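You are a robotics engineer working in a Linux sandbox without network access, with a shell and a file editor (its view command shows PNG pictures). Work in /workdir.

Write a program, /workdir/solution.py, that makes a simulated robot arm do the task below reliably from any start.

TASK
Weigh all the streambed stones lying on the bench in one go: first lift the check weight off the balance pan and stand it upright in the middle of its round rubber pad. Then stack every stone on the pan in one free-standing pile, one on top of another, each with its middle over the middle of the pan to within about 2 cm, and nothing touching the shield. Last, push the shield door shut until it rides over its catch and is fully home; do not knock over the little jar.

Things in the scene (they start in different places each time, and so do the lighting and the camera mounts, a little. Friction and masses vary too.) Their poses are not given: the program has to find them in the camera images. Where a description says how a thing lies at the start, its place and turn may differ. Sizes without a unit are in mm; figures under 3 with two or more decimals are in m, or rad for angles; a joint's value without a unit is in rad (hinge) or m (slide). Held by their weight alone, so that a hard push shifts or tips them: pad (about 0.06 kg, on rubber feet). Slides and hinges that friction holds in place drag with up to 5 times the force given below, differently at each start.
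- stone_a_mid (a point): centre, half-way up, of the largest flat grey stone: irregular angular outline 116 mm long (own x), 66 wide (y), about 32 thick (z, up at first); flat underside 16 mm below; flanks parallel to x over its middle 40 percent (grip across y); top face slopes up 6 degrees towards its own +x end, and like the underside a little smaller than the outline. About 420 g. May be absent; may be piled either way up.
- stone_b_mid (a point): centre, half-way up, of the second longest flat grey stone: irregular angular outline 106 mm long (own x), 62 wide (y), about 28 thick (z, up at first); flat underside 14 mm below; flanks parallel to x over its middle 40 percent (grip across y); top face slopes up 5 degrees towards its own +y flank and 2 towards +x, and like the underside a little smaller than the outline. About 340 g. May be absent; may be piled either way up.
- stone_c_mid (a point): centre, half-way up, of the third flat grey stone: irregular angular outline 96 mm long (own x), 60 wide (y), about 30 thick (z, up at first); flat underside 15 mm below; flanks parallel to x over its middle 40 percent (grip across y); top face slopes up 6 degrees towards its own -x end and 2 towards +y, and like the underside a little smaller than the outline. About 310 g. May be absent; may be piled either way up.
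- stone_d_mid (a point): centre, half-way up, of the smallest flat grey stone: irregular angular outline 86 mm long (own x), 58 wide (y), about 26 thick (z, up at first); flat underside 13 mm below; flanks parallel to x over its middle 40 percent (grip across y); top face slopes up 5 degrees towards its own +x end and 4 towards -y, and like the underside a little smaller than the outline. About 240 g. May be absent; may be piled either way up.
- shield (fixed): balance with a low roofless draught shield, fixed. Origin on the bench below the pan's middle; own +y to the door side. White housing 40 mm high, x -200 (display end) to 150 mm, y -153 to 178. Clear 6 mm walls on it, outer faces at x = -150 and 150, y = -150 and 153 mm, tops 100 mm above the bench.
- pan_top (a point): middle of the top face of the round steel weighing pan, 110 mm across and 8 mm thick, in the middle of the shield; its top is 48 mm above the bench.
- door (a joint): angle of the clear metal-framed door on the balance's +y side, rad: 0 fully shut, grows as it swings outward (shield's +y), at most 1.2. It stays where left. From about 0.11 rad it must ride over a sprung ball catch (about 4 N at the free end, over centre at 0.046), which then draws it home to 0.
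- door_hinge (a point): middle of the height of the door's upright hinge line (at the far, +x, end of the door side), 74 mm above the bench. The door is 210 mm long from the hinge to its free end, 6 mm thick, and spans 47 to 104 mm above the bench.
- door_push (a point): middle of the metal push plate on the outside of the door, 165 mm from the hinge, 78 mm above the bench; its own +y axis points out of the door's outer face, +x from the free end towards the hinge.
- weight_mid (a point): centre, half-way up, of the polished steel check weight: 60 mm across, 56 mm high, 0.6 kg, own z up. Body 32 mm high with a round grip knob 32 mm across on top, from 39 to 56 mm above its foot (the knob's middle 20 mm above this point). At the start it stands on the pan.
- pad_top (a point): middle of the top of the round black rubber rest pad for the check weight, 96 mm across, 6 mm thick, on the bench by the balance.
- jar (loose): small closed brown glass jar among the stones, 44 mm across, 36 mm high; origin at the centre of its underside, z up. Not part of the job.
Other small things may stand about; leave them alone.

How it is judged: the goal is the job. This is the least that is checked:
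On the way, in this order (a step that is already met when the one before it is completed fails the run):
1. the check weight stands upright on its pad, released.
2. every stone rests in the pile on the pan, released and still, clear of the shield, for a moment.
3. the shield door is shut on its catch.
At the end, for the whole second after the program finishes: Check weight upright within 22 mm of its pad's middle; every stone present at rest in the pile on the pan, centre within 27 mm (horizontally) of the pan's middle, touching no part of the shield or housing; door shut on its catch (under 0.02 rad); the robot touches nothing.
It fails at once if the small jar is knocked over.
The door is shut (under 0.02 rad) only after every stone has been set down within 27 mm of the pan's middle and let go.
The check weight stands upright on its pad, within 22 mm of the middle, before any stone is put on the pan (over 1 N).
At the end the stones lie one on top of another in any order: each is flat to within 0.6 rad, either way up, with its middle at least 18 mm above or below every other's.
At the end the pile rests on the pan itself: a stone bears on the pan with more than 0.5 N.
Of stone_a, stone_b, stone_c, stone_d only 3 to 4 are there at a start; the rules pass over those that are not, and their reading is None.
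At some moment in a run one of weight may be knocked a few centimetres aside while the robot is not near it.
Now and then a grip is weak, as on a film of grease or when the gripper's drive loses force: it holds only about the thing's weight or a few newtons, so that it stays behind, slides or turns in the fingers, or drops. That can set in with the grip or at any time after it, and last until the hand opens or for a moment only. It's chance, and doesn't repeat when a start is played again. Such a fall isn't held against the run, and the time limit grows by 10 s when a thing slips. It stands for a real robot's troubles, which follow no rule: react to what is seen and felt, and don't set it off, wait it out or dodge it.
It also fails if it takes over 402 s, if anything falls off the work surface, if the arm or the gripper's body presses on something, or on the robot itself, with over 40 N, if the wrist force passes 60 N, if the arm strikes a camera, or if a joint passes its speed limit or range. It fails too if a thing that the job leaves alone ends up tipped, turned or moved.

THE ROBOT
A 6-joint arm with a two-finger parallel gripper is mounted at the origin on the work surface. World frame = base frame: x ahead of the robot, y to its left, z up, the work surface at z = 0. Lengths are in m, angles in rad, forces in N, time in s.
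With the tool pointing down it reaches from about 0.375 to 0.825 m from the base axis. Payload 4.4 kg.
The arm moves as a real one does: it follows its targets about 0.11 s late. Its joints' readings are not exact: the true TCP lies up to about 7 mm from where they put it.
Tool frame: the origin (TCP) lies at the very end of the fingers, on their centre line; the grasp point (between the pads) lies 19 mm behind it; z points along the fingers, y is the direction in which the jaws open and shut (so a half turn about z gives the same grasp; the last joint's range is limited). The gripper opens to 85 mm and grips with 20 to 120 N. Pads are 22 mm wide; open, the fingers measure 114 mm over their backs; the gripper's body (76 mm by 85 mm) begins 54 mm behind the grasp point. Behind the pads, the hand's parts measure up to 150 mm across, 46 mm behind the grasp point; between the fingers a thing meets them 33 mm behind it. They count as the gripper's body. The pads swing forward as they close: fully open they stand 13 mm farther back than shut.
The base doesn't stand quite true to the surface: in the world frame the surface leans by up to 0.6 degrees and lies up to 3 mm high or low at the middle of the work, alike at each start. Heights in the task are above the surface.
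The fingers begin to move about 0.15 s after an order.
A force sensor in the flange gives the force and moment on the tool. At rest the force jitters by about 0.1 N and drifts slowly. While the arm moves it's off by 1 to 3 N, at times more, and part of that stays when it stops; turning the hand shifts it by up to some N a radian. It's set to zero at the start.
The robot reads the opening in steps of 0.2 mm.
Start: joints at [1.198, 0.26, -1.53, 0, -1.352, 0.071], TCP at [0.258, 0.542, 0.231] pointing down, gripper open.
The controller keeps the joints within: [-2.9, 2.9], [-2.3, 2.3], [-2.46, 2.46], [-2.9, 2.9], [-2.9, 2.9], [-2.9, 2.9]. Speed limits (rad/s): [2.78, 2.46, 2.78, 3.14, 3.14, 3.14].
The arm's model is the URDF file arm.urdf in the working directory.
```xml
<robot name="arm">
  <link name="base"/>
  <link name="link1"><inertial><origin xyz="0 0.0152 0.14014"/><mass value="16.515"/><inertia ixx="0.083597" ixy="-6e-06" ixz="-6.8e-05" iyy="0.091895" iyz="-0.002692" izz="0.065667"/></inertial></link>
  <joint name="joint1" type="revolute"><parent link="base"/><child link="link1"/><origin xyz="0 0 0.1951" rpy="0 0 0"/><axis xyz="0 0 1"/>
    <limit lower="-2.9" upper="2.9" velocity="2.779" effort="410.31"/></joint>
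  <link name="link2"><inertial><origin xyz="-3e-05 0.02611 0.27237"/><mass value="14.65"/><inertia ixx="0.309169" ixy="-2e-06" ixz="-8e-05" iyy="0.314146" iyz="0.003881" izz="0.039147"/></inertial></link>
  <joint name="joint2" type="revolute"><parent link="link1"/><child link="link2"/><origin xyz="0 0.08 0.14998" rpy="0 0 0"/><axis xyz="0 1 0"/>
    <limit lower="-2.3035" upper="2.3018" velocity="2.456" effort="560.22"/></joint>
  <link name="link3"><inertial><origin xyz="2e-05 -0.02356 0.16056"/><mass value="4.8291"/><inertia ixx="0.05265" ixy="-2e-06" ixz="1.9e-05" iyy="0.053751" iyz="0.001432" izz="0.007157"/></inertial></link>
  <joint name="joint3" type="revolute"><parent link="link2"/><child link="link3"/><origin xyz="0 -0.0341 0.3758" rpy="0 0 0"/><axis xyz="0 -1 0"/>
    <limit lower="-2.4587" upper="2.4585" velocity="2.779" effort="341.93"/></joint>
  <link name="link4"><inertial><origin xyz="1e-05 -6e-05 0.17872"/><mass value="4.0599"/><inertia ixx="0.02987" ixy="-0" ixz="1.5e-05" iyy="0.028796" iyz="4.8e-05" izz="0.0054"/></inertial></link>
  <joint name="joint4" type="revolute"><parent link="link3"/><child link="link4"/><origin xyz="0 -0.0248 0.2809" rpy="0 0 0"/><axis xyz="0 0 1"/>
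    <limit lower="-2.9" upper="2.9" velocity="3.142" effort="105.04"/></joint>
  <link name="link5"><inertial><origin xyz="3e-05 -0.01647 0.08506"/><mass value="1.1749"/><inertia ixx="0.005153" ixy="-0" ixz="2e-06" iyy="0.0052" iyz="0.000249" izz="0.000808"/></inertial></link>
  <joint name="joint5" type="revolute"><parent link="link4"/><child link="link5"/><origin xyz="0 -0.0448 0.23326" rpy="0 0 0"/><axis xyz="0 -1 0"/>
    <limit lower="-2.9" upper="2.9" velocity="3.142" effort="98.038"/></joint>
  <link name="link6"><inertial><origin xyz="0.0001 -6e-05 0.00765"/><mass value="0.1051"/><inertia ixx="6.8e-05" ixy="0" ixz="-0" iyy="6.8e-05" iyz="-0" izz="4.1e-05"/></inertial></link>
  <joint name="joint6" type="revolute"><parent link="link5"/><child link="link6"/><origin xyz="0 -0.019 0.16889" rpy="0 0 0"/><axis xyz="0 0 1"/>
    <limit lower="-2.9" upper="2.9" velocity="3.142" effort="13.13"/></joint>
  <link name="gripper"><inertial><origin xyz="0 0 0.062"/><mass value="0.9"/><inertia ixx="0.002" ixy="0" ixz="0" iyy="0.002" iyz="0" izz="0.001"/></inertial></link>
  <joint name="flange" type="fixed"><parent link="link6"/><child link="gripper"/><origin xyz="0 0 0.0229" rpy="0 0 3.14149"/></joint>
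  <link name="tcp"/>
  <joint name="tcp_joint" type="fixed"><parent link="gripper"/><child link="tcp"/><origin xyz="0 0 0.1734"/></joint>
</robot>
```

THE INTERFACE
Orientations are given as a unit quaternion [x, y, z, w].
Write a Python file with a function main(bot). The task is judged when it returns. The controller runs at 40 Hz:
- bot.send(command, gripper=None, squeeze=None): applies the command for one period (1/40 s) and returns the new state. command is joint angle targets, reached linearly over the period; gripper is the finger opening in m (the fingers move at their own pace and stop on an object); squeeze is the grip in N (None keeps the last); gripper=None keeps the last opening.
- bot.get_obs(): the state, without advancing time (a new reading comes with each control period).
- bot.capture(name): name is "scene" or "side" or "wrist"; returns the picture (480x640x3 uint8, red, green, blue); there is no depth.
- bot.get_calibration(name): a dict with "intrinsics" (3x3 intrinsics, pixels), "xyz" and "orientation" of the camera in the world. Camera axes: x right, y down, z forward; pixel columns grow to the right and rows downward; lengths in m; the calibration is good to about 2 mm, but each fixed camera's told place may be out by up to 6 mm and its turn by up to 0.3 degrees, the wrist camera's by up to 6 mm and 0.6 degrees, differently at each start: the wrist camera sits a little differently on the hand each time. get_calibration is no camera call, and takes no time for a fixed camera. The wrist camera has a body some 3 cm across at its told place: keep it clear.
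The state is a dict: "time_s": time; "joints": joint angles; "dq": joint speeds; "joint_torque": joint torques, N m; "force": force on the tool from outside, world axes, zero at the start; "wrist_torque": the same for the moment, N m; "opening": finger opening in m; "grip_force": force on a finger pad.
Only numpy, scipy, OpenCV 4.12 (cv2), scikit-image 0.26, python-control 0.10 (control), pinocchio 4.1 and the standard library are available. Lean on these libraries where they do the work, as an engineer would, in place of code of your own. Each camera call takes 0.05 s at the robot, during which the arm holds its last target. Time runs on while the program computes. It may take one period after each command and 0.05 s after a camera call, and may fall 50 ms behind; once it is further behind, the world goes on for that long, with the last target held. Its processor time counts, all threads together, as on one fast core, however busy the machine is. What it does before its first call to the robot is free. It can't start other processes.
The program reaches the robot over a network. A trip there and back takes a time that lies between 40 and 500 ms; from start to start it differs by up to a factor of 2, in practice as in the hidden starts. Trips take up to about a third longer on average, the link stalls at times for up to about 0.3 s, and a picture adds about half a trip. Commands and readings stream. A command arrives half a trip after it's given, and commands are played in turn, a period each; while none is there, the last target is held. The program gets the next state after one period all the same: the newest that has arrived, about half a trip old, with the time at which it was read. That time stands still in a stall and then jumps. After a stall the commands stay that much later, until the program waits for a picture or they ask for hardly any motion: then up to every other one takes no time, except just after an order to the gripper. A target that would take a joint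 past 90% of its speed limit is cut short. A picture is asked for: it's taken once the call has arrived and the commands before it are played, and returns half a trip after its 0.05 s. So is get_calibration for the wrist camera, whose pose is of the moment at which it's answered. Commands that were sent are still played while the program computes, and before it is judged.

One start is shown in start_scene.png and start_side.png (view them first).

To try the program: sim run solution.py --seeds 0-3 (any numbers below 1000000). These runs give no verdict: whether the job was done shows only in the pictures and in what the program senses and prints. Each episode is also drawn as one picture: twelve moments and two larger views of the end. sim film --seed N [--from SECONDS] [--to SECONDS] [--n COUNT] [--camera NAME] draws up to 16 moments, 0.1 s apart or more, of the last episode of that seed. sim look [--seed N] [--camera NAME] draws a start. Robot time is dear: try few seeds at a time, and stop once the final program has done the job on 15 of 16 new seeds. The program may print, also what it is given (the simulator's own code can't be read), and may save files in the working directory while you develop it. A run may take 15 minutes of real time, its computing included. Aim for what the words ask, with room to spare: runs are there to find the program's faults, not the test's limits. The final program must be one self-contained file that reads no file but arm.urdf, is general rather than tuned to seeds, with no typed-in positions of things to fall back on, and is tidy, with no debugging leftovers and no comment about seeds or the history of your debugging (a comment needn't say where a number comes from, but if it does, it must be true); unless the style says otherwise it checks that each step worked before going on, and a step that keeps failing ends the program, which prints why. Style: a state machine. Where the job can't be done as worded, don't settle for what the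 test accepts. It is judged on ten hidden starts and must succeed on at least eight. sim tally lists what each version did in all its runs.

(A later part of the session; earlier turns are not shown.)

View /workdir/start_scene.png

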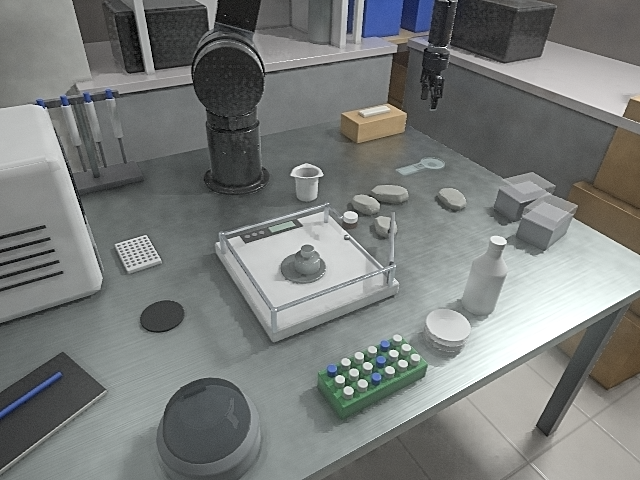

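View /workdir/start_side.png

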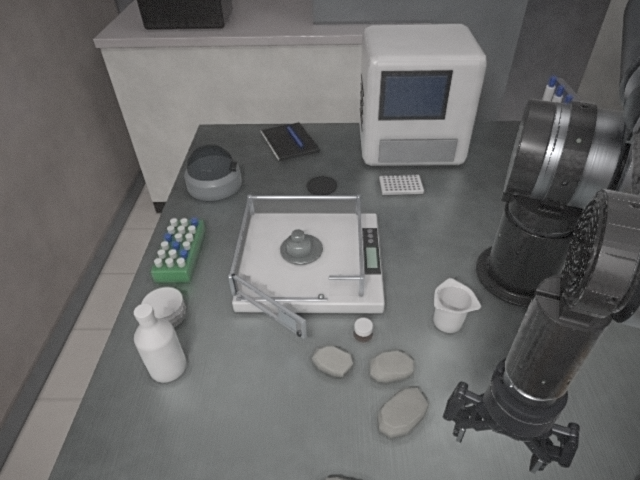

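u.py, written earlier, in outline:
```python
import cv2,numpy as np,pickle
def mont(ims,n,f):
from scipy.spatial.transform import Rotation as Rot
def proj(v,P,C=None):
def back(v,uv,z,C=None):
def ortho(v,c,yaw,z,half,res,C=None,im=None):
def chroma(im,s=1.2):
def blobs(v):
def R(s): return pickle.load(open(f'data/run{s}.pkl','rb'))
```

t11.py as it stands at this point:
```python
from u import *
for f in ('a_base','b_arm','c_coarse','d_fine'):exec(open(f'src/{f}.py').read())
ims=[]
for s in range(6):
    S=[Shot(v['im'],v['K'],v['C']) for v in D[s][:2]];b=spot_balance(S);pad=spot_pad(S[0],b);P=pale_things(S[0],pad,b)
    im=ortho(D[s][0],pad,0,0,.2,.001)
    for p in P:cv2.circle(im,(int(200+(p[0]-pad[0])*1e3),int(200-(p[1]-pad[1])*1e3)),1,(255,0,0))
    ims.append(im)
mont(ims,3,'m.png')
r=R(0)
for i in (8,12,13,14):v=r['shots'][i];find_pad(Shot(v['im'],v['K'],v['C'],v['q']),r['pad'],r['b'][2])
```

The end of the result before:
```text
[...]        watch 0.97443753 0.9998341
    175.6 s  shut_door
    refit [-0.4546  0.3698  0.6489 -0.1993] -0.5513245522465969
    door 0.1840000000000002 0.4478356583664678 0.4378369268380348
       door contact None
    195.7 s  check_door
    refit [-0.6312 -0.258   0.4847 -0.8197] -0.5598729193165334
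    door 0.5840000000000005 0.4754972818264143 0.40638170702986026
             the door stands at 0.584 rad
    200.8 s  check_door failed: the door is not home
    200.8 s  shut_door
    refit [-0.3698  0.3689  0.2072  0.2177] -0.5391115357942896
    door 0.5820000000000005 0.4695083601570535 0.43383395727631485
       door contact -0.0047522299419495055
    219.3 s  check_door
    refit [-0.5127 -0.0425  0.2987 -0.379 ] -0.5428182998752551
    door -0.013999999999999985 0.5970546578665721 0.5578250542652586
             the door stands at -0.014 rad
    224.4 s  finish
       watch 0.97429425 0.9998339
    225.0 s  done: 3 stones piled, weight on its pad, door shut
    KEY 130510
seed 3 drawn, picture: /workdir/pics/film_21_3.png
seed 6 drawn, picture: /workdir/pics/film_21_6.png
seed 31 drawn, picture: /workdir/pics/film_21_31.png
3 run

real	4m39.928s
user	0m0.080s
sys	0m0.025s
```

```bash
cd /workdir; python -c "
from u import *
for s in (3,31):
  r=R(s);L=r['log'];F=np.array([l['force'] for l in L]);T=np.array([l['time_s'] for l in L]);from scipy.ndimage import median_filter
  n=np.linalg.norm(F-median_filter(F,(161,1)),axis=1);print([(round(T[i],1),round(n[i])) for i in range(20,len(n)-20) if n[i]>15 and n[i]==n[i-20:i+20].max()])
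show(3,122.5,127,5);print();show(3,210,217.5,5)
r=R(31);S=r['shots'];ims=[s['im'] for s in S if any(abs(s['t']-t)<.9 for t in (21,200.5,224)) and s['q'] is not None]+[S[1]['im']]
S=R(3)['shots'];ims+=[s['im'] for s in S if any(abs(s['t']-t)<.9 for t in (58.8,223)) and s['q'] is not None]
mont(ims,3,'m.png')
"; sim film --seed 3 --from 55.5 --to 57.8 --n 12
```

View /workdir/m.png

View /workdir/pics/part_3_0.png

```text
[(np.float64(38.3), 25), (np.float64(43.1), 21), (np.float64(54.8), 17), (np.float64(89.4), 18), (np.float64(92.5), 22), (np.float64(104.9), 18), (np.float64(122.2), 42), (np.float64(125.0), 32), (np.float64(136.2), 27), (np.float64(153.8), 35), (np.float64(154.5), 21), (np.float64(180.3), 25), (np.float64(183.0), 36), (np.float64(183.6), 20), (np.float64(194.7), 23), (np.float64(217.4), 29)]
[(np.float64(40.6), 18), (np.float64(41.2), 18), (np.float64(87.4), 20), (np.float64(90.7), 17), (np.float64(118.5), 38), (np.float64(121.5), 28), (np.float64(150.0), 35), (np.float64(218.6), 26)]
122.51 [354.1 226.3   9.9] [ -0.3  -0.2 -20.4] [ 0.6 -1.  -0.7] [-0.01 -0.   -0.01] 82.0 0.0
122.62 [354.1 226.3  10. ] [ -1.7  -1.3 -14.7] [-0.4 -1.9 -1.2] [-0.03  0.02 -0.01] 82.0 0.0
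122.75 [354.1 226.3  10. ] [-0.1 -0.1 -4.5] [ 0.2 -2.2  0.1] [-0.02  0.   -0.02] 82.0 0.0
122.87 [354.1 226.3  10. ] [1.1 0.9 1.2] [ 0.4 -1.9 -0.3] [-0.02  0.   -0.02] 82.0 0.0
123.01 [354.1 226.3  10. ] [0.8 0.7 1.8] [ 0.4 -1.5 -0.3] [-0.02  0.   -0.01] 82.0 0.0
123.13 [354.1 226.3  10. ] [0.4 0.3 1.4] [ 0.3 -1.1 -0.5] [-0.02  0.   -0.01] 82.0 0.0
123.26 [354.1 226.3   9.4] [-0.4 -0.4  0.7] [ 0.5 -1.9 -0.8] [-0.03 -0.01 -0.01] 82.0 0.0
123.38 [354.2 226.4   7.4] [-1.1 -0.9  1.9] [-0.  -2.1 -0.6] [-0.03 -0.   -0.01] 82.0 0.0
123.50 [354.3 226.5   4.2] [-1.4 -1.1  4.8] [-0.  -1.7 -0.6] [-0.03  0.   -0.02] 82.0 0.0
123.62 [354.4 226.6   1.1] [-1.5 -1.3  7.9] [-0.1 -1.8 -0.1] [-0.02  0.   -0.01] 82.0 0.0
123.75 [354.5 226.7  -0.9] [-2.4 -2.   8.7] [-0.1 -1.7 -0.6] [-0.01 -0.01 -0.01] 82.0 0.0
123.86 [354.5 226.7  -1.5] [-2.4 -2.   6.6] [ 0.3 -2.2  0.1] [-0.02 -0.01 -0.02] 82.0 0.0
124.01 [354.5 226.7  -1.5] [-2.2 -1.8  1.8] [ 0.4 -2.  -0.4] [-0.03  0.01 -0.02] 82.0 0.0
124.12 [354.5 226.7  -1.5] [-1.4 -1.2 -0.4] [ 0.6 -1.9 -0.4] [-0.02 -0.01 -0.01] 82.0 0.0
124.25 [354.5 226.7  -1.5] [-0.6 -0.6 -0.7] [ 0.6 -1.6 -0.3] [-0.01 -0.01 -0.01] 82.0 0.0
124.38 [354.5 226.7  -1.5] [-0.4 -0.4 -0.7] [ 0.6 -1.9  0. ] [-0.02 -0.01 -0.02] 82.0 0.0
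124.51 [354.5 226.7  -1.5] [-0.4 -0.4 -0.7] [ 0.8 -1.8  0. ] [-0.03 -0.01 -0.01] 82.0 0.0
124.62 [354.5 226.7  -1.5] [-0.3 -0.3 -0.7] [ 0.6 -1.9 -0.3] [-0.03 -0.   -0.02] 82.0 0.0
124.76 [354.5 226.7  -1.5] [-0.5 -0.3 -0.8] [ 0.6 -2.1 -0.3] [-0.02 -0.   -0.01] 82.0 0.0
124.88 [354.5 226.7  -1.5] [-0.3 -0.4 -0.8] [ 1.  -1.5 -0.7] [-0.01 -0.01 -0.01] 71.9 0.0
125.01 [354.5 226.7  -1.5] [-0.2 -0.3 -0.6] [-2.9 -6.4 15.5] [-1.15  0.63 -0.02] 61.4 28.7
125.13 [354.5 226.7  -1.5] [-0.  -0.2 -0.4] [ 0.3 -1.5 -3.8] [-0.02 -0.   -0.01] 61.2 33.4
125.26 [354.5 226.7  -0.2] [-0.1 -0.2 -1.6] [ 0.5 -1.9 -3.9] [-0.02 -0.   -0.01] 61.2 33.4
125.38 [354.5 226.7   7. ] [-0.  -0.2 -8.8] [ 0.9 -1.7 -3.7] [-0.02 -0.01 -0.02] 61.2 33.4
125.50 [354.5 226.7  22. ] [  0.1  -0.1 -23.7] [ 0.6 -1.9 -3.7] [-0.02 -0.   -0.01] 61.2 33.4
125.63 [354.5 226.7  43.5] [  0.7   0.4 -44.1] [-0.3 -2.5 -3.1] [-0.08  0.05 -0.02] 61.2 32.0
125.76 [354.5 226.7  67.9] [ -0.   -0.2 -64. ] [ 1.2 -1.8 -4.7] [-0.03  0.02 -0.01] 61.2 36.3
125.88 [354.5 226.7  91.1] [ -2.4  -2.  -74.4] [ 1.1 -1.4 -4.8] [-0.05  0.03 -0.02] 61.2 36.3
125.99 [354.5 226.7 109. ] [ -1.5  -1.3 -73.5] [ 1.3 -2.8 -5. ] [-0.01  0.01 -0.01] 61.2 36.3
126.12 [354.5 226.7 119.3] [  0.1  -0.1 -56. ] [ 0.1 -1.2 -4.4] [-0.02 -0.   -0.01] 61.2 36.3
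126.26 [354.5 226.7 122.4] [  1.5   1.1 -33. ] [ 0.1 -2.3 -4.4] [-0.03  0.01 -0.01] 61.2 36.3
126.38 [354.6 226.6 122.5] [  1.8   1.5 -14.7] [ 0.4 -3.1 -3.5] [-0.04  0.01 -0.02] 61.2 36.3
126.48 [356.2 224.5 122.5] [ 0.4  3.8 -3. ] [-0.2 -1.7 -3.8] [-0.03  0.01 -0.01] 61.2 36.3
126.62 [361.1 218.  122.5] [-5.   9.8  1.7] [ 1.  -2.3 -3.4] [-0.02 -0.01 -0.02] 61.2 36.3
126.76 [370.3 205.8 122.5] [-14.8  21.5   1.7] [ 0.8 -2.1 -3.5] [-0.02  0.   -0.02] 61.2 36.3
126.87 [384.1 187.5 122.5] [-28.3  38.7   1. ] [-0.1 -1.4 -4.3] [ 0.03  0.03 -0.02] 61.2 36.3

210.00 [542.4  85.9  70.6] [0.1 1.1 0.1] [-0.6 -2.  -1.3] [ 0.2  -0.11 -0.01] -0.0 0.6
210.13 [542.4  85.9  70.6] [-0.   0.2  0.1] [-1.3 -2.  -0.6] [ 0.19 -0.08 -0.01] -0.0 0.6
210.26 [542.4  85.9  70.6] [-0.   0.2  0.1] [-1.2 -2.  -0.5] [ 0.19 -0.03 -0.  ] -0.0 0.6
210.37 [542.4  85.4  70.6] [-0.   0.7  0.1] [-1.6 -1.9 -0.4] [ 0.19 -0.03 -0.01] -0.0 0.6
210.51 [542.4  84.7  70.6] [0.  1.4 0.1] [-1.1 -1.6 -0.4] [ 0.18 -0.04 -0.01] -0.0 0.6
210.61 [542.4  83.9  70.6] [0.  2.2 0.1] [-1.  -1.9 -0.5] [ 0.18 -0.04 -0.01] -0.0 0.6
210.75 [542.3  83.2  70.6] [0.1 2.8 0.1] [-2.9 -1.8 -0.7] [ 0.19  0.23 -0.03] 0.0 0.6
210.88 [542.3  82.4  70.6] [0.2 2.9 0.2] [-2.7 -1.1 -0.9] [ 0.2   0.24 -0.03] 0.0 0.6
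211.00 [542.3  81.7  70.6] [0.4 2.6 0.1] [-2.6 -1.  -0.2] [ 0.18  0.21 -0.03] 0.0 0.6
211.12 [542.3  80.9  70.6] [-0.3  2.2 -0.4] [-0.5 -1.7  0.1] [ 0.19 -0.13 -0.01] -0.0 0.6
211.26 [542.3  80.2  70.6] [-0.5  2.1 -0.7] [-1.3 -1.8  0.1] [ 0.18 -0.02 -0.01] -0.0 0.6
211.37 [542.3  79.4  70.6] [-0.4  2.2 -0.6] [-2.4 -1.5 -2. ] [ 0.2   0.12 -0.02] 0.0 0.6
211.49 [542.2  78.7  70.6] [-0.3  2.4 -0.2] [-2.   1.7 -5.3] [ 0.87  0.1  -0.03] 0.0 2.2
211.63 [542.2  77.9  70.6] [-0.3  2.4 -0.1] [-2.4  2.5 -5.5] [ 1.01  0.15 -0.03] 0.0 2.6
211.75 [542.2  77.2  70.6] [-0.3  2.4 -0.1] [-3.   2.4 -3.9] [ 1.06  0.23 -0.03] 0.0 2.8
211.87 [542.2  76.4  70.6] [-0.3  2.5 -0.1] [-2.5  2.8 -4.1] [ 1.08  0.25 -0.04] 0.0 2.9
212.00 [542.2  75.7  70.6] [-0.3  2.5 -0.1] [-4.2  2.8 -2.5] [ 1.04  0.57 -0.06] 0.0 2.9
212.13 [542.1  74.9  70.6] [-0.3  2.5 -0.1] [-3.7  2.2 -4.2] [ 1.04  0.48 -0.05] 0.0 2.8
212.26 [542.1  74.2  70.6] [-0.3  2.5 -0.1] [-3.7  2.6 -3.8] [ 1.    0.37 -0.04] 0.0 2.7
212.38 [542.1  73.4  70.6] [-0.3  2.5 -0.1] [-2.6  2.7 -4.5] [ 0.97  0.26 -0.03] 0.0 2.6
212.50 [542.1  72.7  70.6] [-0.3  2.5 -0.1] [-2.3  2.  -4.8] [ 0.92  0.12 -0.02] 0.0 2.4
212.62 [542.1  72.6  70.6] [-0.2  1.8 -0.1] [-4.   1.2 -2.2] [ 0.8   0.49 -0.05] 0.0 2.3
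212.76 [542.1  72.6  70.6] [-0.2  0.9 -0.1] [-3.6  1.2 -4.5] [ 0.75  0.43 -0.05] 0.0 2.1
212.86 [542.1  72.6  70.6] [-0.2  0.3 -0.1] [-3.   0.7 -4.1] [ 0.7   0.33 -0.04] 0.0 1.9
213.01 [542.1  72.3  70.6] [-0.1  0.2 -0. ] [-3.1  0.8 -4. ] [ 0.65  0.35 -0.03] 0.0 1.8
213.12 [542.1  71.9  70.6] [-0.2  0.6 -0. ] [-3.5  0.7 -3.8] [ 0.64  0.35 -0.03] 0.0 1.7
213.25 [542.1  71.5  70.6] [-0.2  1.  -0. ] [-3.   0.6 -4.1] [ 0.64  0.35 -0.05] 0.0 1.7
213.37 [542.2  71.1  70.6] [-0.2  1.3 -0. ] [-3.7  0.8 -4.2] [ 0.62  0.46 -0.04] 0.0 1.7
213.49 [542.2  70.8  70.6] [-0.2  1.4 -0. ] [-4.5  0.2 -3.3] [ 0.61  0.59 -0.05] 0.0 1.8
213.62 [542.2  70.4  70.6] [-0.1  1.1 -0. ] [-4.8  0.3 -2.1] [ 0.51  0.65 -0.05] 0.0 1.6
213.75 [542.2  70.   70.6] [ 0.3  1.1 -0. ] [-4.4  0.1 -0. ] [ 0.47  0.61 -0.05] 0.0 1.5
213.88 [542.3  69.6  70.6] [ 0.4  1.2 -0. ] [-4.3 -0.7 -0.7] [ 0.43  0.59 -0.05] 0.0 1.4
214.00 [542.3  69.3  70.6] [ 0.4  1.2 -0. ] [-3.5 -0.7 -0.7] [ 0.39  0.54 -0.04] 0.0 1.3
214.12 [542.3  68.9  70.6] [0.5 1.3 0.1] [-2.6 -0.2 -2.5] [ 0.42  0.36 -0.03] 0.0 1.2
214.25 [542.3  68.5  70.6] [0.7 1.3 0.5] [-1.6 -0.5 -2.7] [ 0.39  0.24 -0.02] 0.0 1.1
214.36 [542.4  68.1  70.6] [0.8 1.4 0.6] [-2.2 -0.6 -2.3] [ 0.35  0.28 -0.02] 0.0 1.0
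214.51 [542.4  67.8  70.6] [0.3 1.2 0.2] [ 0.3 -1.1  0.8] [ 0.3  -0.18 -0.  ] -0.0 0.8
214.63 [542.4  67.4  70.6] [0.2 1.2 0.2] [-0.3 -1.1  1.2] [ 0.27 -0.13  0.  ] -0.0 0.8
214.75 [542.4  67.   70.6] [0.2 1.2 0.2] [-0.6 -1.4  0.7] [ 0.22 -0.05 -0.  ] -0.0 0.7
214.87 [542.4  66.7  70.6] [0.3 1.2 0.2] [-1.3 -1.6  0.9] [ 0.18  0.04 -0.02] -0.0 0.6
215.00 [542.5  66.3  70.6] [0.3 1.2 0.2] [-1.6 -1.7  0.7] [ 0.13  0.11 -0.02] 0.0 0.5
215.12 [542.5  65.9  70.6] [0.3 1.2 0.2] [-1.8 -2.   0.6] [ 0.12  0.16 -0.02] 0.0 0.4
215.26 [542.5  65.5  70.6] [0.3 1.2 0.2] [-2.1 -2.1 -0.2] [ 0.06  0.13 -0.02] 0.0 0.3
215.30 [542.5  65.2  70.6] [0.3 1.4 0.2] [-2.  -2.1 -0.4] [ 0.05  0.12 -0.02] 0.0 0.3
215.30 [542.5  65.2  70.6] [0.3 1.4 0.2] [-2.  -2.1 -0.4] [ 0.05  0.12 -0.02] 0.0 0.3
215.62 [542.5  64.9  70.6] [0.4 0.8 0.2] [-1.3 -2.1 -0.3] [ 0.    0.05 -0.02] 0.0 0.1
215.75 [542.6  64.6  70.6] [0.4 1.2 0.2] [-1.2 -2.1 -0.5] [-0.01  0.04 -0.01] 0.0 0.1
215.87 [542.6  64.2  70.6] [0.4 1.5 0.2] [-1.5 -2.2 -0.6] [ 0.01  0.06 -0.01] 0.0 0.1
215.99 [542.6  63.8  70.6] [0.4 1.5 0.2] [-0.9 -2.6 -0.7] [-0.02  0.03 -0.01] 0.0 0.0
216.13 [542.6  63.4  70.6] [0.4 1.4 0.2] [-1.1 -2.6 -0.4] [-0.02  0.01 -0.01] 0.0 0.0
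216.25 [542.7  63.1  70.6] [0.4 1.4 0.2] [-1.1 -2.6 -1. ] [-0.02  0.01 -0.01] 0.0 0.0
216.38 [542.7  62.7  70.6] [0.5 1.5 0.2] [-1.1 -2.4 -0.6] [-0.02  0.02 -0.01] 0.0 0.0
216.48 [542.7  62.3  70.6] [-0.   1.5 -0.2] [-1.3 -2.8 -0.8] [-0.04  0.02 -0.01] 0.0 0.0
216.62 [542.7  61.9  70.6] [-0.5  1.3 -0.5] [-1.3 -2.5  0.3] [-0.03  0.02 -0.01] 0.0 0.0
216.76 [542.7  61.6  70.6] [-0.5  1.5 -0.5] [-3.   4.1  0. ] [ 1.2   0.34 -0.03] 0.0 3.4
216.88 [542.8  61.2  70.6] [-0.5  1.8 -0.5] [-4.   8.   0.8] [ 1.92  0.64 -0.06] 0.0 5.5
216.99 [542.2  63.1  70. ] [ 0.  -0.2 -0. ] [-6.  11.8  1. ] [ 2.63  0.93 -0.08] 0.0 7.5
217.13 [542.1  63.8  70.1] [ 0.1 -1.  -0. ] [-8.1 16.9  1.9] [ 3.51  1.3  -0.11] 0.0 10.2
217.26 [541.7  66.5  70.1] [ 0.5 -3.8 -0.1] [-9.7 21.7  2.2] [ 4.31  1.65 -0.13] 0.0 12.5
217.38 [541.   71.3  70.2] [ 1.1 -8.7 -0.2] [-6.2 25.5  1. ] [ 5.18  1.03 -0.08] 0.0 14.6
217.49 [540.1  77.3  70.3] [  2.  -14.6  -0.3] [-6.6 26.   1.3] [ 5.17  1.02 -0.09] 0.0 14.5
picture: /workdir/pics/part_1_3.png
```

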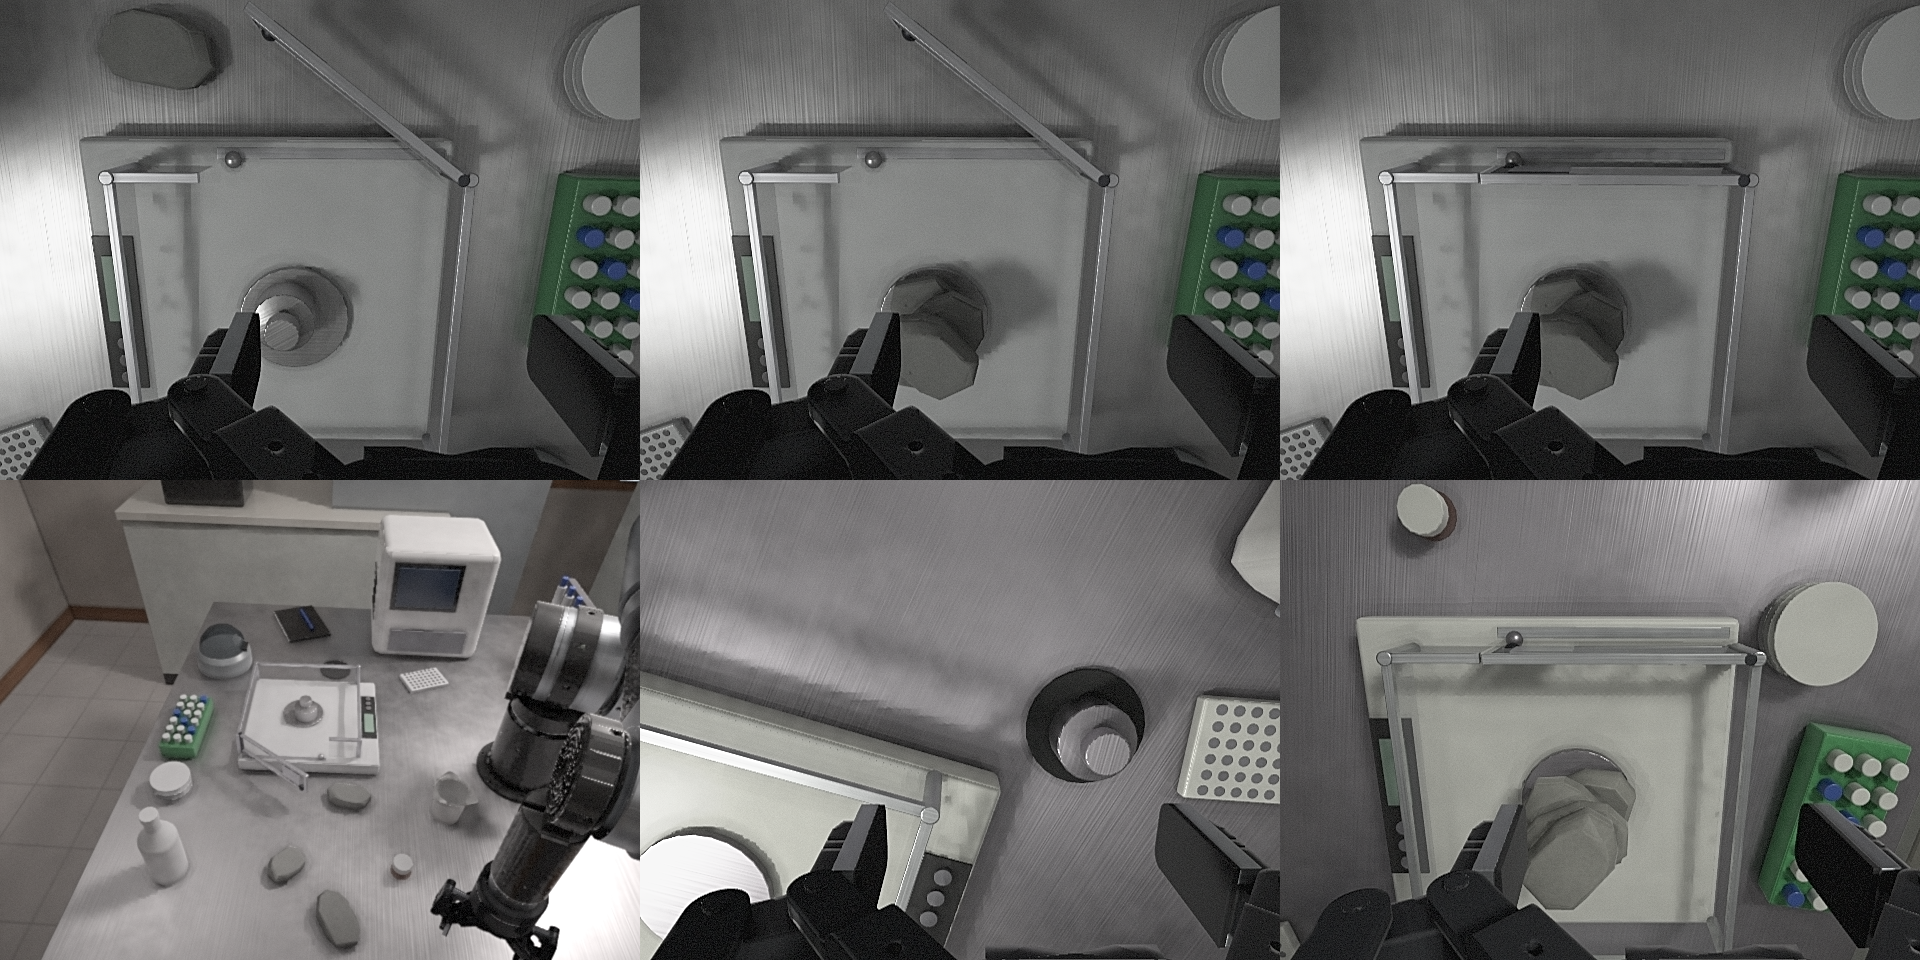

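```text
The path /workdir/pics/part_3_0.png does not exist. Please provide a valid path.
```

View /workdir/pics/part_1_3.png

```bash
cd /workdir; cat > t12.py <<'E'
from u import *
for f in ('a_base','b_arm','c_coarse','d_fine'):exec(open(f'src/{f}.py').read())
show(3,121.3,122.5,2);print();show(31,117.8,118.8,2);print();show(3,55.5,57.5,5)
def rd(shot,balance):
    angles=np.arange(-.03,1.25,.002)
    along=np.linspace(-.035,-.205,100);lines=np.stack([np.c_[along,along*0+y,along*0+WALL_TOP] for y in (-.004,.004)])
    F=[door_frame(balance,a) for a in angles];px=shot.project(np.array([place(f,lines) for f in F]))
    t=px[...,-1:,:]-px[...,:1,:];n=t[...,::-1]*[1,-1]/np.linalg.norm(t,axis=-1,keepdims=True)
    g=shot.sample(shot.slope,px);a=(g*n).sum(-1)/np.sqrt((g*g).sum(-1)+.02**2)*shot.shows(px)
    seg=np.abs(a.reshape(len(angles),2,4,-1).mean(-1));from scipy.ndimage import maximum_filter1d
    seg=maximum_filter1d(seg,3,axis=0)
    sup=np.sqrt(seg.mean(1)).mean(1)**2
    k=sup.argmax();o=np.abs(angles-angles[k])>.06;print('   new',angles[k].round(3),sup[k].round(2),sup[o].max().round(2),angles[o][sup[o].argmax()].round(2))
for s,ts in ((31,(21.1,180,200.8,224.4)),(3,(21.7,223.2)),(0,(20.2,))):
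    r=R(s)
    for t in ts:
        v=min([v for v in r['shots'] if v['q'] is not None],key=lambda v:abs(v['t']-t));S=Shot(v['im'],v['K'],v['C'],v['q']);b=refit_balance([S],r['b']);read_door([S],b);rd(S,b)
E
python t12.py | grep -v refit
```

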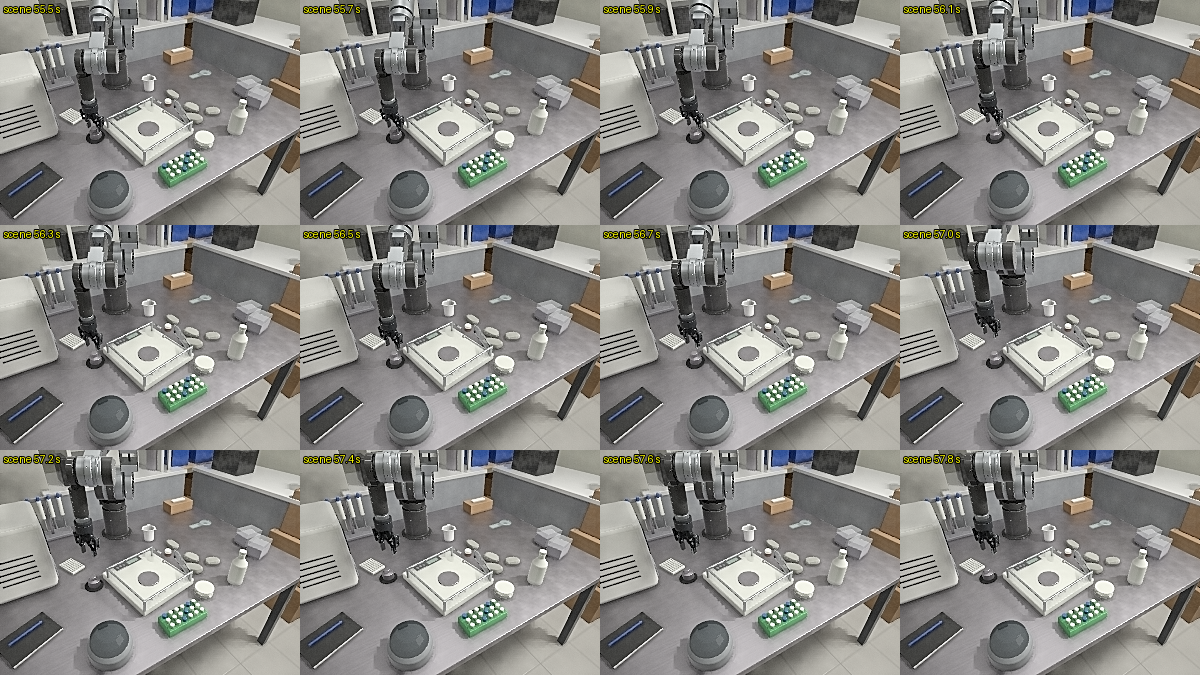

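```text
121.33 [354.5 226.7 -11.5] [0.4 0.2 1.5] [ 0.2 -1.4 -0.6] [-0.02  0.01 -0.  ] 82.0 0.0
121.38 [354.5 226.7 -11.7] [0.4 0.2 1.4] [ 0.2 -1.6 -0.2] [-0.01  0.   -0.01] 82.0 0.0
121.43 [354.5 226.7 -11.8] [0.4 0.2 1.4] [ 0.4 -1.5 -0.1] [-0.   -0.01 -0.01] 82.0 0.0
121.48 [354.5 226.7 -12. ] [0.1 0.  1.2] [ 0.4 -1.4  0.1] [-0.02 -0.01 -0.01] 82.0 0.0
121.51 [354.5 226.7 -12.1] [-0.1 -0.1  1.2] [ 0.3 -1.2 -0.2] [-0.01 -0.   -0.01] 82.0 0.0
121.58 [354.5 226.7 -12.3] [-0.5 -0.5  0.8] [ 0.6 -1.6  0.1] [-0.02  0.01 -0.01] 82.0 0.0
121.61 [354.5 226.7 -12.4] [-0.5 -0.5  0.9] [ 0.8 -1.5  0.2] [-0.02 -0.   -0.01] 82.0 0.0
121.67 [354.5 226.7 -12.6] [-0.5 -0.5  0.8] [ 0.6 -1.6 -0.1] [-0.02 -0.   -0.01] 82.0 0.0
121.73 [354.5 226.7 -12.7] [-0.5 -0.5  0.8] [ 0.3 -1.4 -0.1] [-0.02 -0.   -0.02] 82.0 0.0
121.78 [354.5 226.7 -12.9] [-0.5 -0.5  0.8] [ 0.6 -1.7 -0.2] [-0.02 -0.   -0.01] 82.0 0.0
121.83 [354.5 226.7 -13. ] [-0.5 -0.5  0.8] [ 0.3 -1.6  0. ] [-0.02 -0.01 -0.02] 82.0 0.0
121.88 [354.1 226.3 -12. ] [ 0.   0.  -0.3] [-1.4 -1.6  9. ] [0.4  0.28 0.06] 82.0 4.5
121.93 [354.1 226.3 -11.8] [ 0.   0.  -0.5] [-3.3 -1.6 17.8] [0.8  0.61 0.15] 82.0 8.9
121.97 [354.1 226.3 -11.1] [ 0.   0.  -1.3] [-4.3 -1.7 21.9] [0.94 0.8  0.19] 82.0 10.9
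122.03 [354.1 226.3  -9.8] [ 0.1  0.1 -2.6] [-5.7 -2.2 24.1] [0.97 1.02 0.25] 82.0 12.1
122.08 [354.1 226.3  -7.8] [ 0.1  0.1 -4.6] [-6.6 -2.2 26.4] [1.01 1.19 0.29] 82.0 13.1
122.12 [354.1 226.3  -5.3] [ 0.1  0.1 -7.1] [-7.9 -2.5 30.2] [1.18 1.41 0.35] 82.0 15.2
122.18 [354.1 226.3  -2.5] [  0.1   0.1 -10. ] [-9.6 -2.8 37.2] [1.46 1.73 0.43] 82.0 18.8
122.23 [354.1 226.3   0.4] [  0.1   0.1 -13. ] [-10.3  -2.7  39.8] [1.52 1.8  0.43] 82.0 20.0
122.27 [354.1 226.3   3.3] [  0.1   0.1 -15.8] [-9.9 -2.7 40. ] [1.51 1.8  0.43] 82.0 20.0
122.33 [354.1 226.3   5.7] [  0.1   0.1 -18.3] [-9.8 -2.9 40.2] [1.52 1.79 0.42] 82.0 20.0
122.38 [354.1 226.3   7.7] [  0.1   0.1 -20.2] [-10.   -3.3  34.6] [1.22 1.82 0.45] 82.0 17.3
122.42 [354.1 226.3   9. ] [  0.1   0.1 -21.4] [-10.3  -5.8  12.8] [-0.3   1.95  0.46] 82.0 6.7
122.48 [354.1 226.3   9.7] [  0.1   0.1 -21. ] [ 0.4 -1.1 -0.8] [ 0.   -0.01 -0.01] 82.0 0.0

117.81 [427.4 117.8 -11. ] [0.  0.6 1.1] [ 0.3 -3.2  0.3] [-0.03  0.01  0.05] 77.0 0.0
117.86 [427.4 117.8 -11.1] [0.  0.6 1.2] [ 0.  -3.3  0.6] [-0.03  0.    0.05] 77.0 0.0
117.90 [427.4 117.8 -11.3] [0.1 0.6 1.2] [ 0.2 -3.3  0.4] [-0.04  0.    0.06] 77.0 0.0
117.96 [427.4 117.8 -11.4] [0.1 0.6 1.2] [ 0.3 -3.7  0.2] [-0.03  0.01  0.05] 77.0 0.0
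118.00 [427.4 117.8 -11.6] [0.1 0.6 1.2] [ 0.2 -3.3  0.1] [-0.02  0.    0.05] 77.0 0.0
118.05 [427.4 117.8 -11.7] [0.  0.6 1.2] [ 0.2 -3.5  0.7] [ 0.   -0.    0.05] 77.0 0.2
118.10 [427.4 118.4 -10.4] [ 0.   0.  -0.3] [-1.5 -2.4 14.3] [0.75 0.27 0.15] 77.0 7.2
118.15 [427.4 118.4 -10.2] [ 0.   0.  -0.5] [-3.4 -2.5 22.4] [1.16 0.52 0.22] 77.0 11.1
118.20 [427.4 118.4  -9.5] [ 0.   0.  -1.3] [-4.3 -2.6 24. ] [1.23 0.71 0.26] 77.0 12.1
118.25 [427.4 118.4  -8.2] [ 0.1  0.  -2.6] [-5.5 -2.4 25. ] [1.24 0.88 0.3 ] 77.0 12.6
118.30 [427.4 118.4  -6.2] [ 0.1  0.  -4.6] [-6.5 -2.2 28.1] [1.38 1.07 0.35] 77.0 14.1
118.34 [427.4 118.4  -3.7] [ 0.1  0.  -7.1] [-7.4 -2.1 32.5] [1.61 1.24 0.39] 77.0 16.3
118.40 [427.4 118.4  -0.9] [ 0.1  0.  -9.9] [-8.  -1.7 37.1] [1.83 1.32 0.43] 77.0 18.4
118.45 [427.4 118.4   2. ] [  0.1   0.  -12.9] [-8.  -1.5 36.9] [1.84 1.32 0.43] 77.0 18.5
118.51 [427.4 118.4   4.9] [  0.1   0.  -15.7] [-8.2 -1.4 37.1] [1.85 1.32 0.43] 77.0 18.5
118.55 [427.4 118.4   7.3] [  0.1   0.  -18.2] [-8.  -1.4 36.9] [1.85 1.32 0.43] 77.0 18.5
118.61 [427.4 118.4   9.3] [  0.1   0.  -20. ] [-8.1 -3.1 24.2] [1.04 1.39 0.41] 77.0 12.1
118.66 [427.4 118.4  10.6] [ -0.4  -0.1 -20.8] [ 0.3 -3.1 -0.8] [-0.03 -0.02  0.05] 77.0 0.0
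118.70 [427.4 118.4  11.3] [ -1.1  -0.4 -20.5] [ 0.5 -3.2 -0.3] [-0.03 -0.01  0.06] 77.0 0.0
118.75 [427.4 118.4  11.6] [ -2.1  -0.8 -18.6] [-0.  -3.4 -0.4] [-0.03  0.    0.05] 77.0 0.0
118.80 [427.4 118.4  11.6] [ -2.8  -1.1 -15.7] [ 0.3 -3.4  0.1] [-0.04 -0.01  0.05] 77.0 0.0

55.52 [ 466.7 -330.2   62.9] [  0.1  -0.  -18.3] [-1.  -3.   0.3] [-0.03  0.02 -0.02] 60.0 0.0
55.63 [ 466.7 -330.2   73.6] [  0.1  -0.  -29. ] [-1.1 -3.3 -0. ] [-0.04  0.01 -0.02] 60.0 0.0
55.76 [ 466.7 -330.2   81.6] [ -2.2   1.3 -35.3] [-1.2 -3.4 -0.8] [-0.04  0.01 -0.01] 60.0 0.0
55.89 [ 466.7 -330.2   84.9] [ -4.6   2.8 -29.6] [-0.9 -2.3 -0.7] [-0.02  0.02 -0.01] 60.0 0.0
56.02 [ 466.7 -330.2   85.2] [ -2.9   1.7 -15.2] [-0.3 -3.7 -0.1] [-0.03  0.02 -0.01] 60.0 0.0
56.14 [ 466.7 -330.2   88.4] [ 0.9 -0.5 -5. ] [-1.  -3.  -0.8] [-0.03  0.   -0.01] 60.0 0.0
56.27 [ 466.7 -330.2   98.7] [  1.6  -0.9 -11.1] [-0.5 -3.  -0.8] [-0.02  0.   -0.02] 60.0 0.0
56.39 [ 466.7 -330.2  116.8] [  1.1  -0.6 -29.1] [-0.2 -3.1 -0.7] [-0.03  0.01 -0.01] 60.0 0.0
56.51 [ 466.7 -330.2  140.1] [ -0.5   0.3 -52.4] [-0.7 -3.4 -1.2] [-0.03  0.01 -0.02] 60.0 0.0
56.64 [ 466.7 -330.2  164.7] [ -3.2   1.9 -72.8] [-1.2 -2.9 -1.6] [-0.02  0.02 -0.01] 60.0 0.0
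56.77 [ 466.7 -330.2  186.4] [ -2.8   1.7 -77.4] [ 0.  -3.4 -1.9] [-0.03  0.01 -0.01] 60.0 0.0
56.89 [ 466.7 -330.2  201.5] [ -0.8   0.5 -65.5] [-1.4 -3.1 -0.7] [-0.03  0.01 -0.02] 60.0 0.0
57.01 [ 466.7 -330.2  208.7] [  0.3  -0.2 -46.9] [-0.4 -3.   0.4] [-0.03  0.02 -0.01] 60.0 0.0
57.12 [ 466.7 -330.2  210. ] [  1.   -0.6 -25.7] [-0.8 -2.4 -1. ] [-0.02  0.03 -0.01] 60.0 0.0
door 0.5780000000000005 0.4578777505625166 0.42787338196973435
   new 0.612 0.55 0.47 0.23
door 0.1840000000000002 0.4478356583664678 0.4378369268380348
   new 0.604 0.54 0.49 0.66
door 0.5840000000000005 0.4754972818264143 0.40638170702986026
   new 0.606 0.6 0.47 0.67
door -0.013999999999999985 0.5970546578665721 0.5578250542652586
   new -0.012 0.79 0.6 0.05
door 0.4320000000000004 0.8318580656195304 0.4539778339263549
   new 0.432 0.97 0.52 0.25
door -0.005999999999999978 0.6824379088620505 0.6186002319346672
   new -0.002 0.79 0.47 0.06
door 0.5780000000000005 0.7190137777244876 0.4246586856163182
   new 0.582 0.77 0.42 0.52
```

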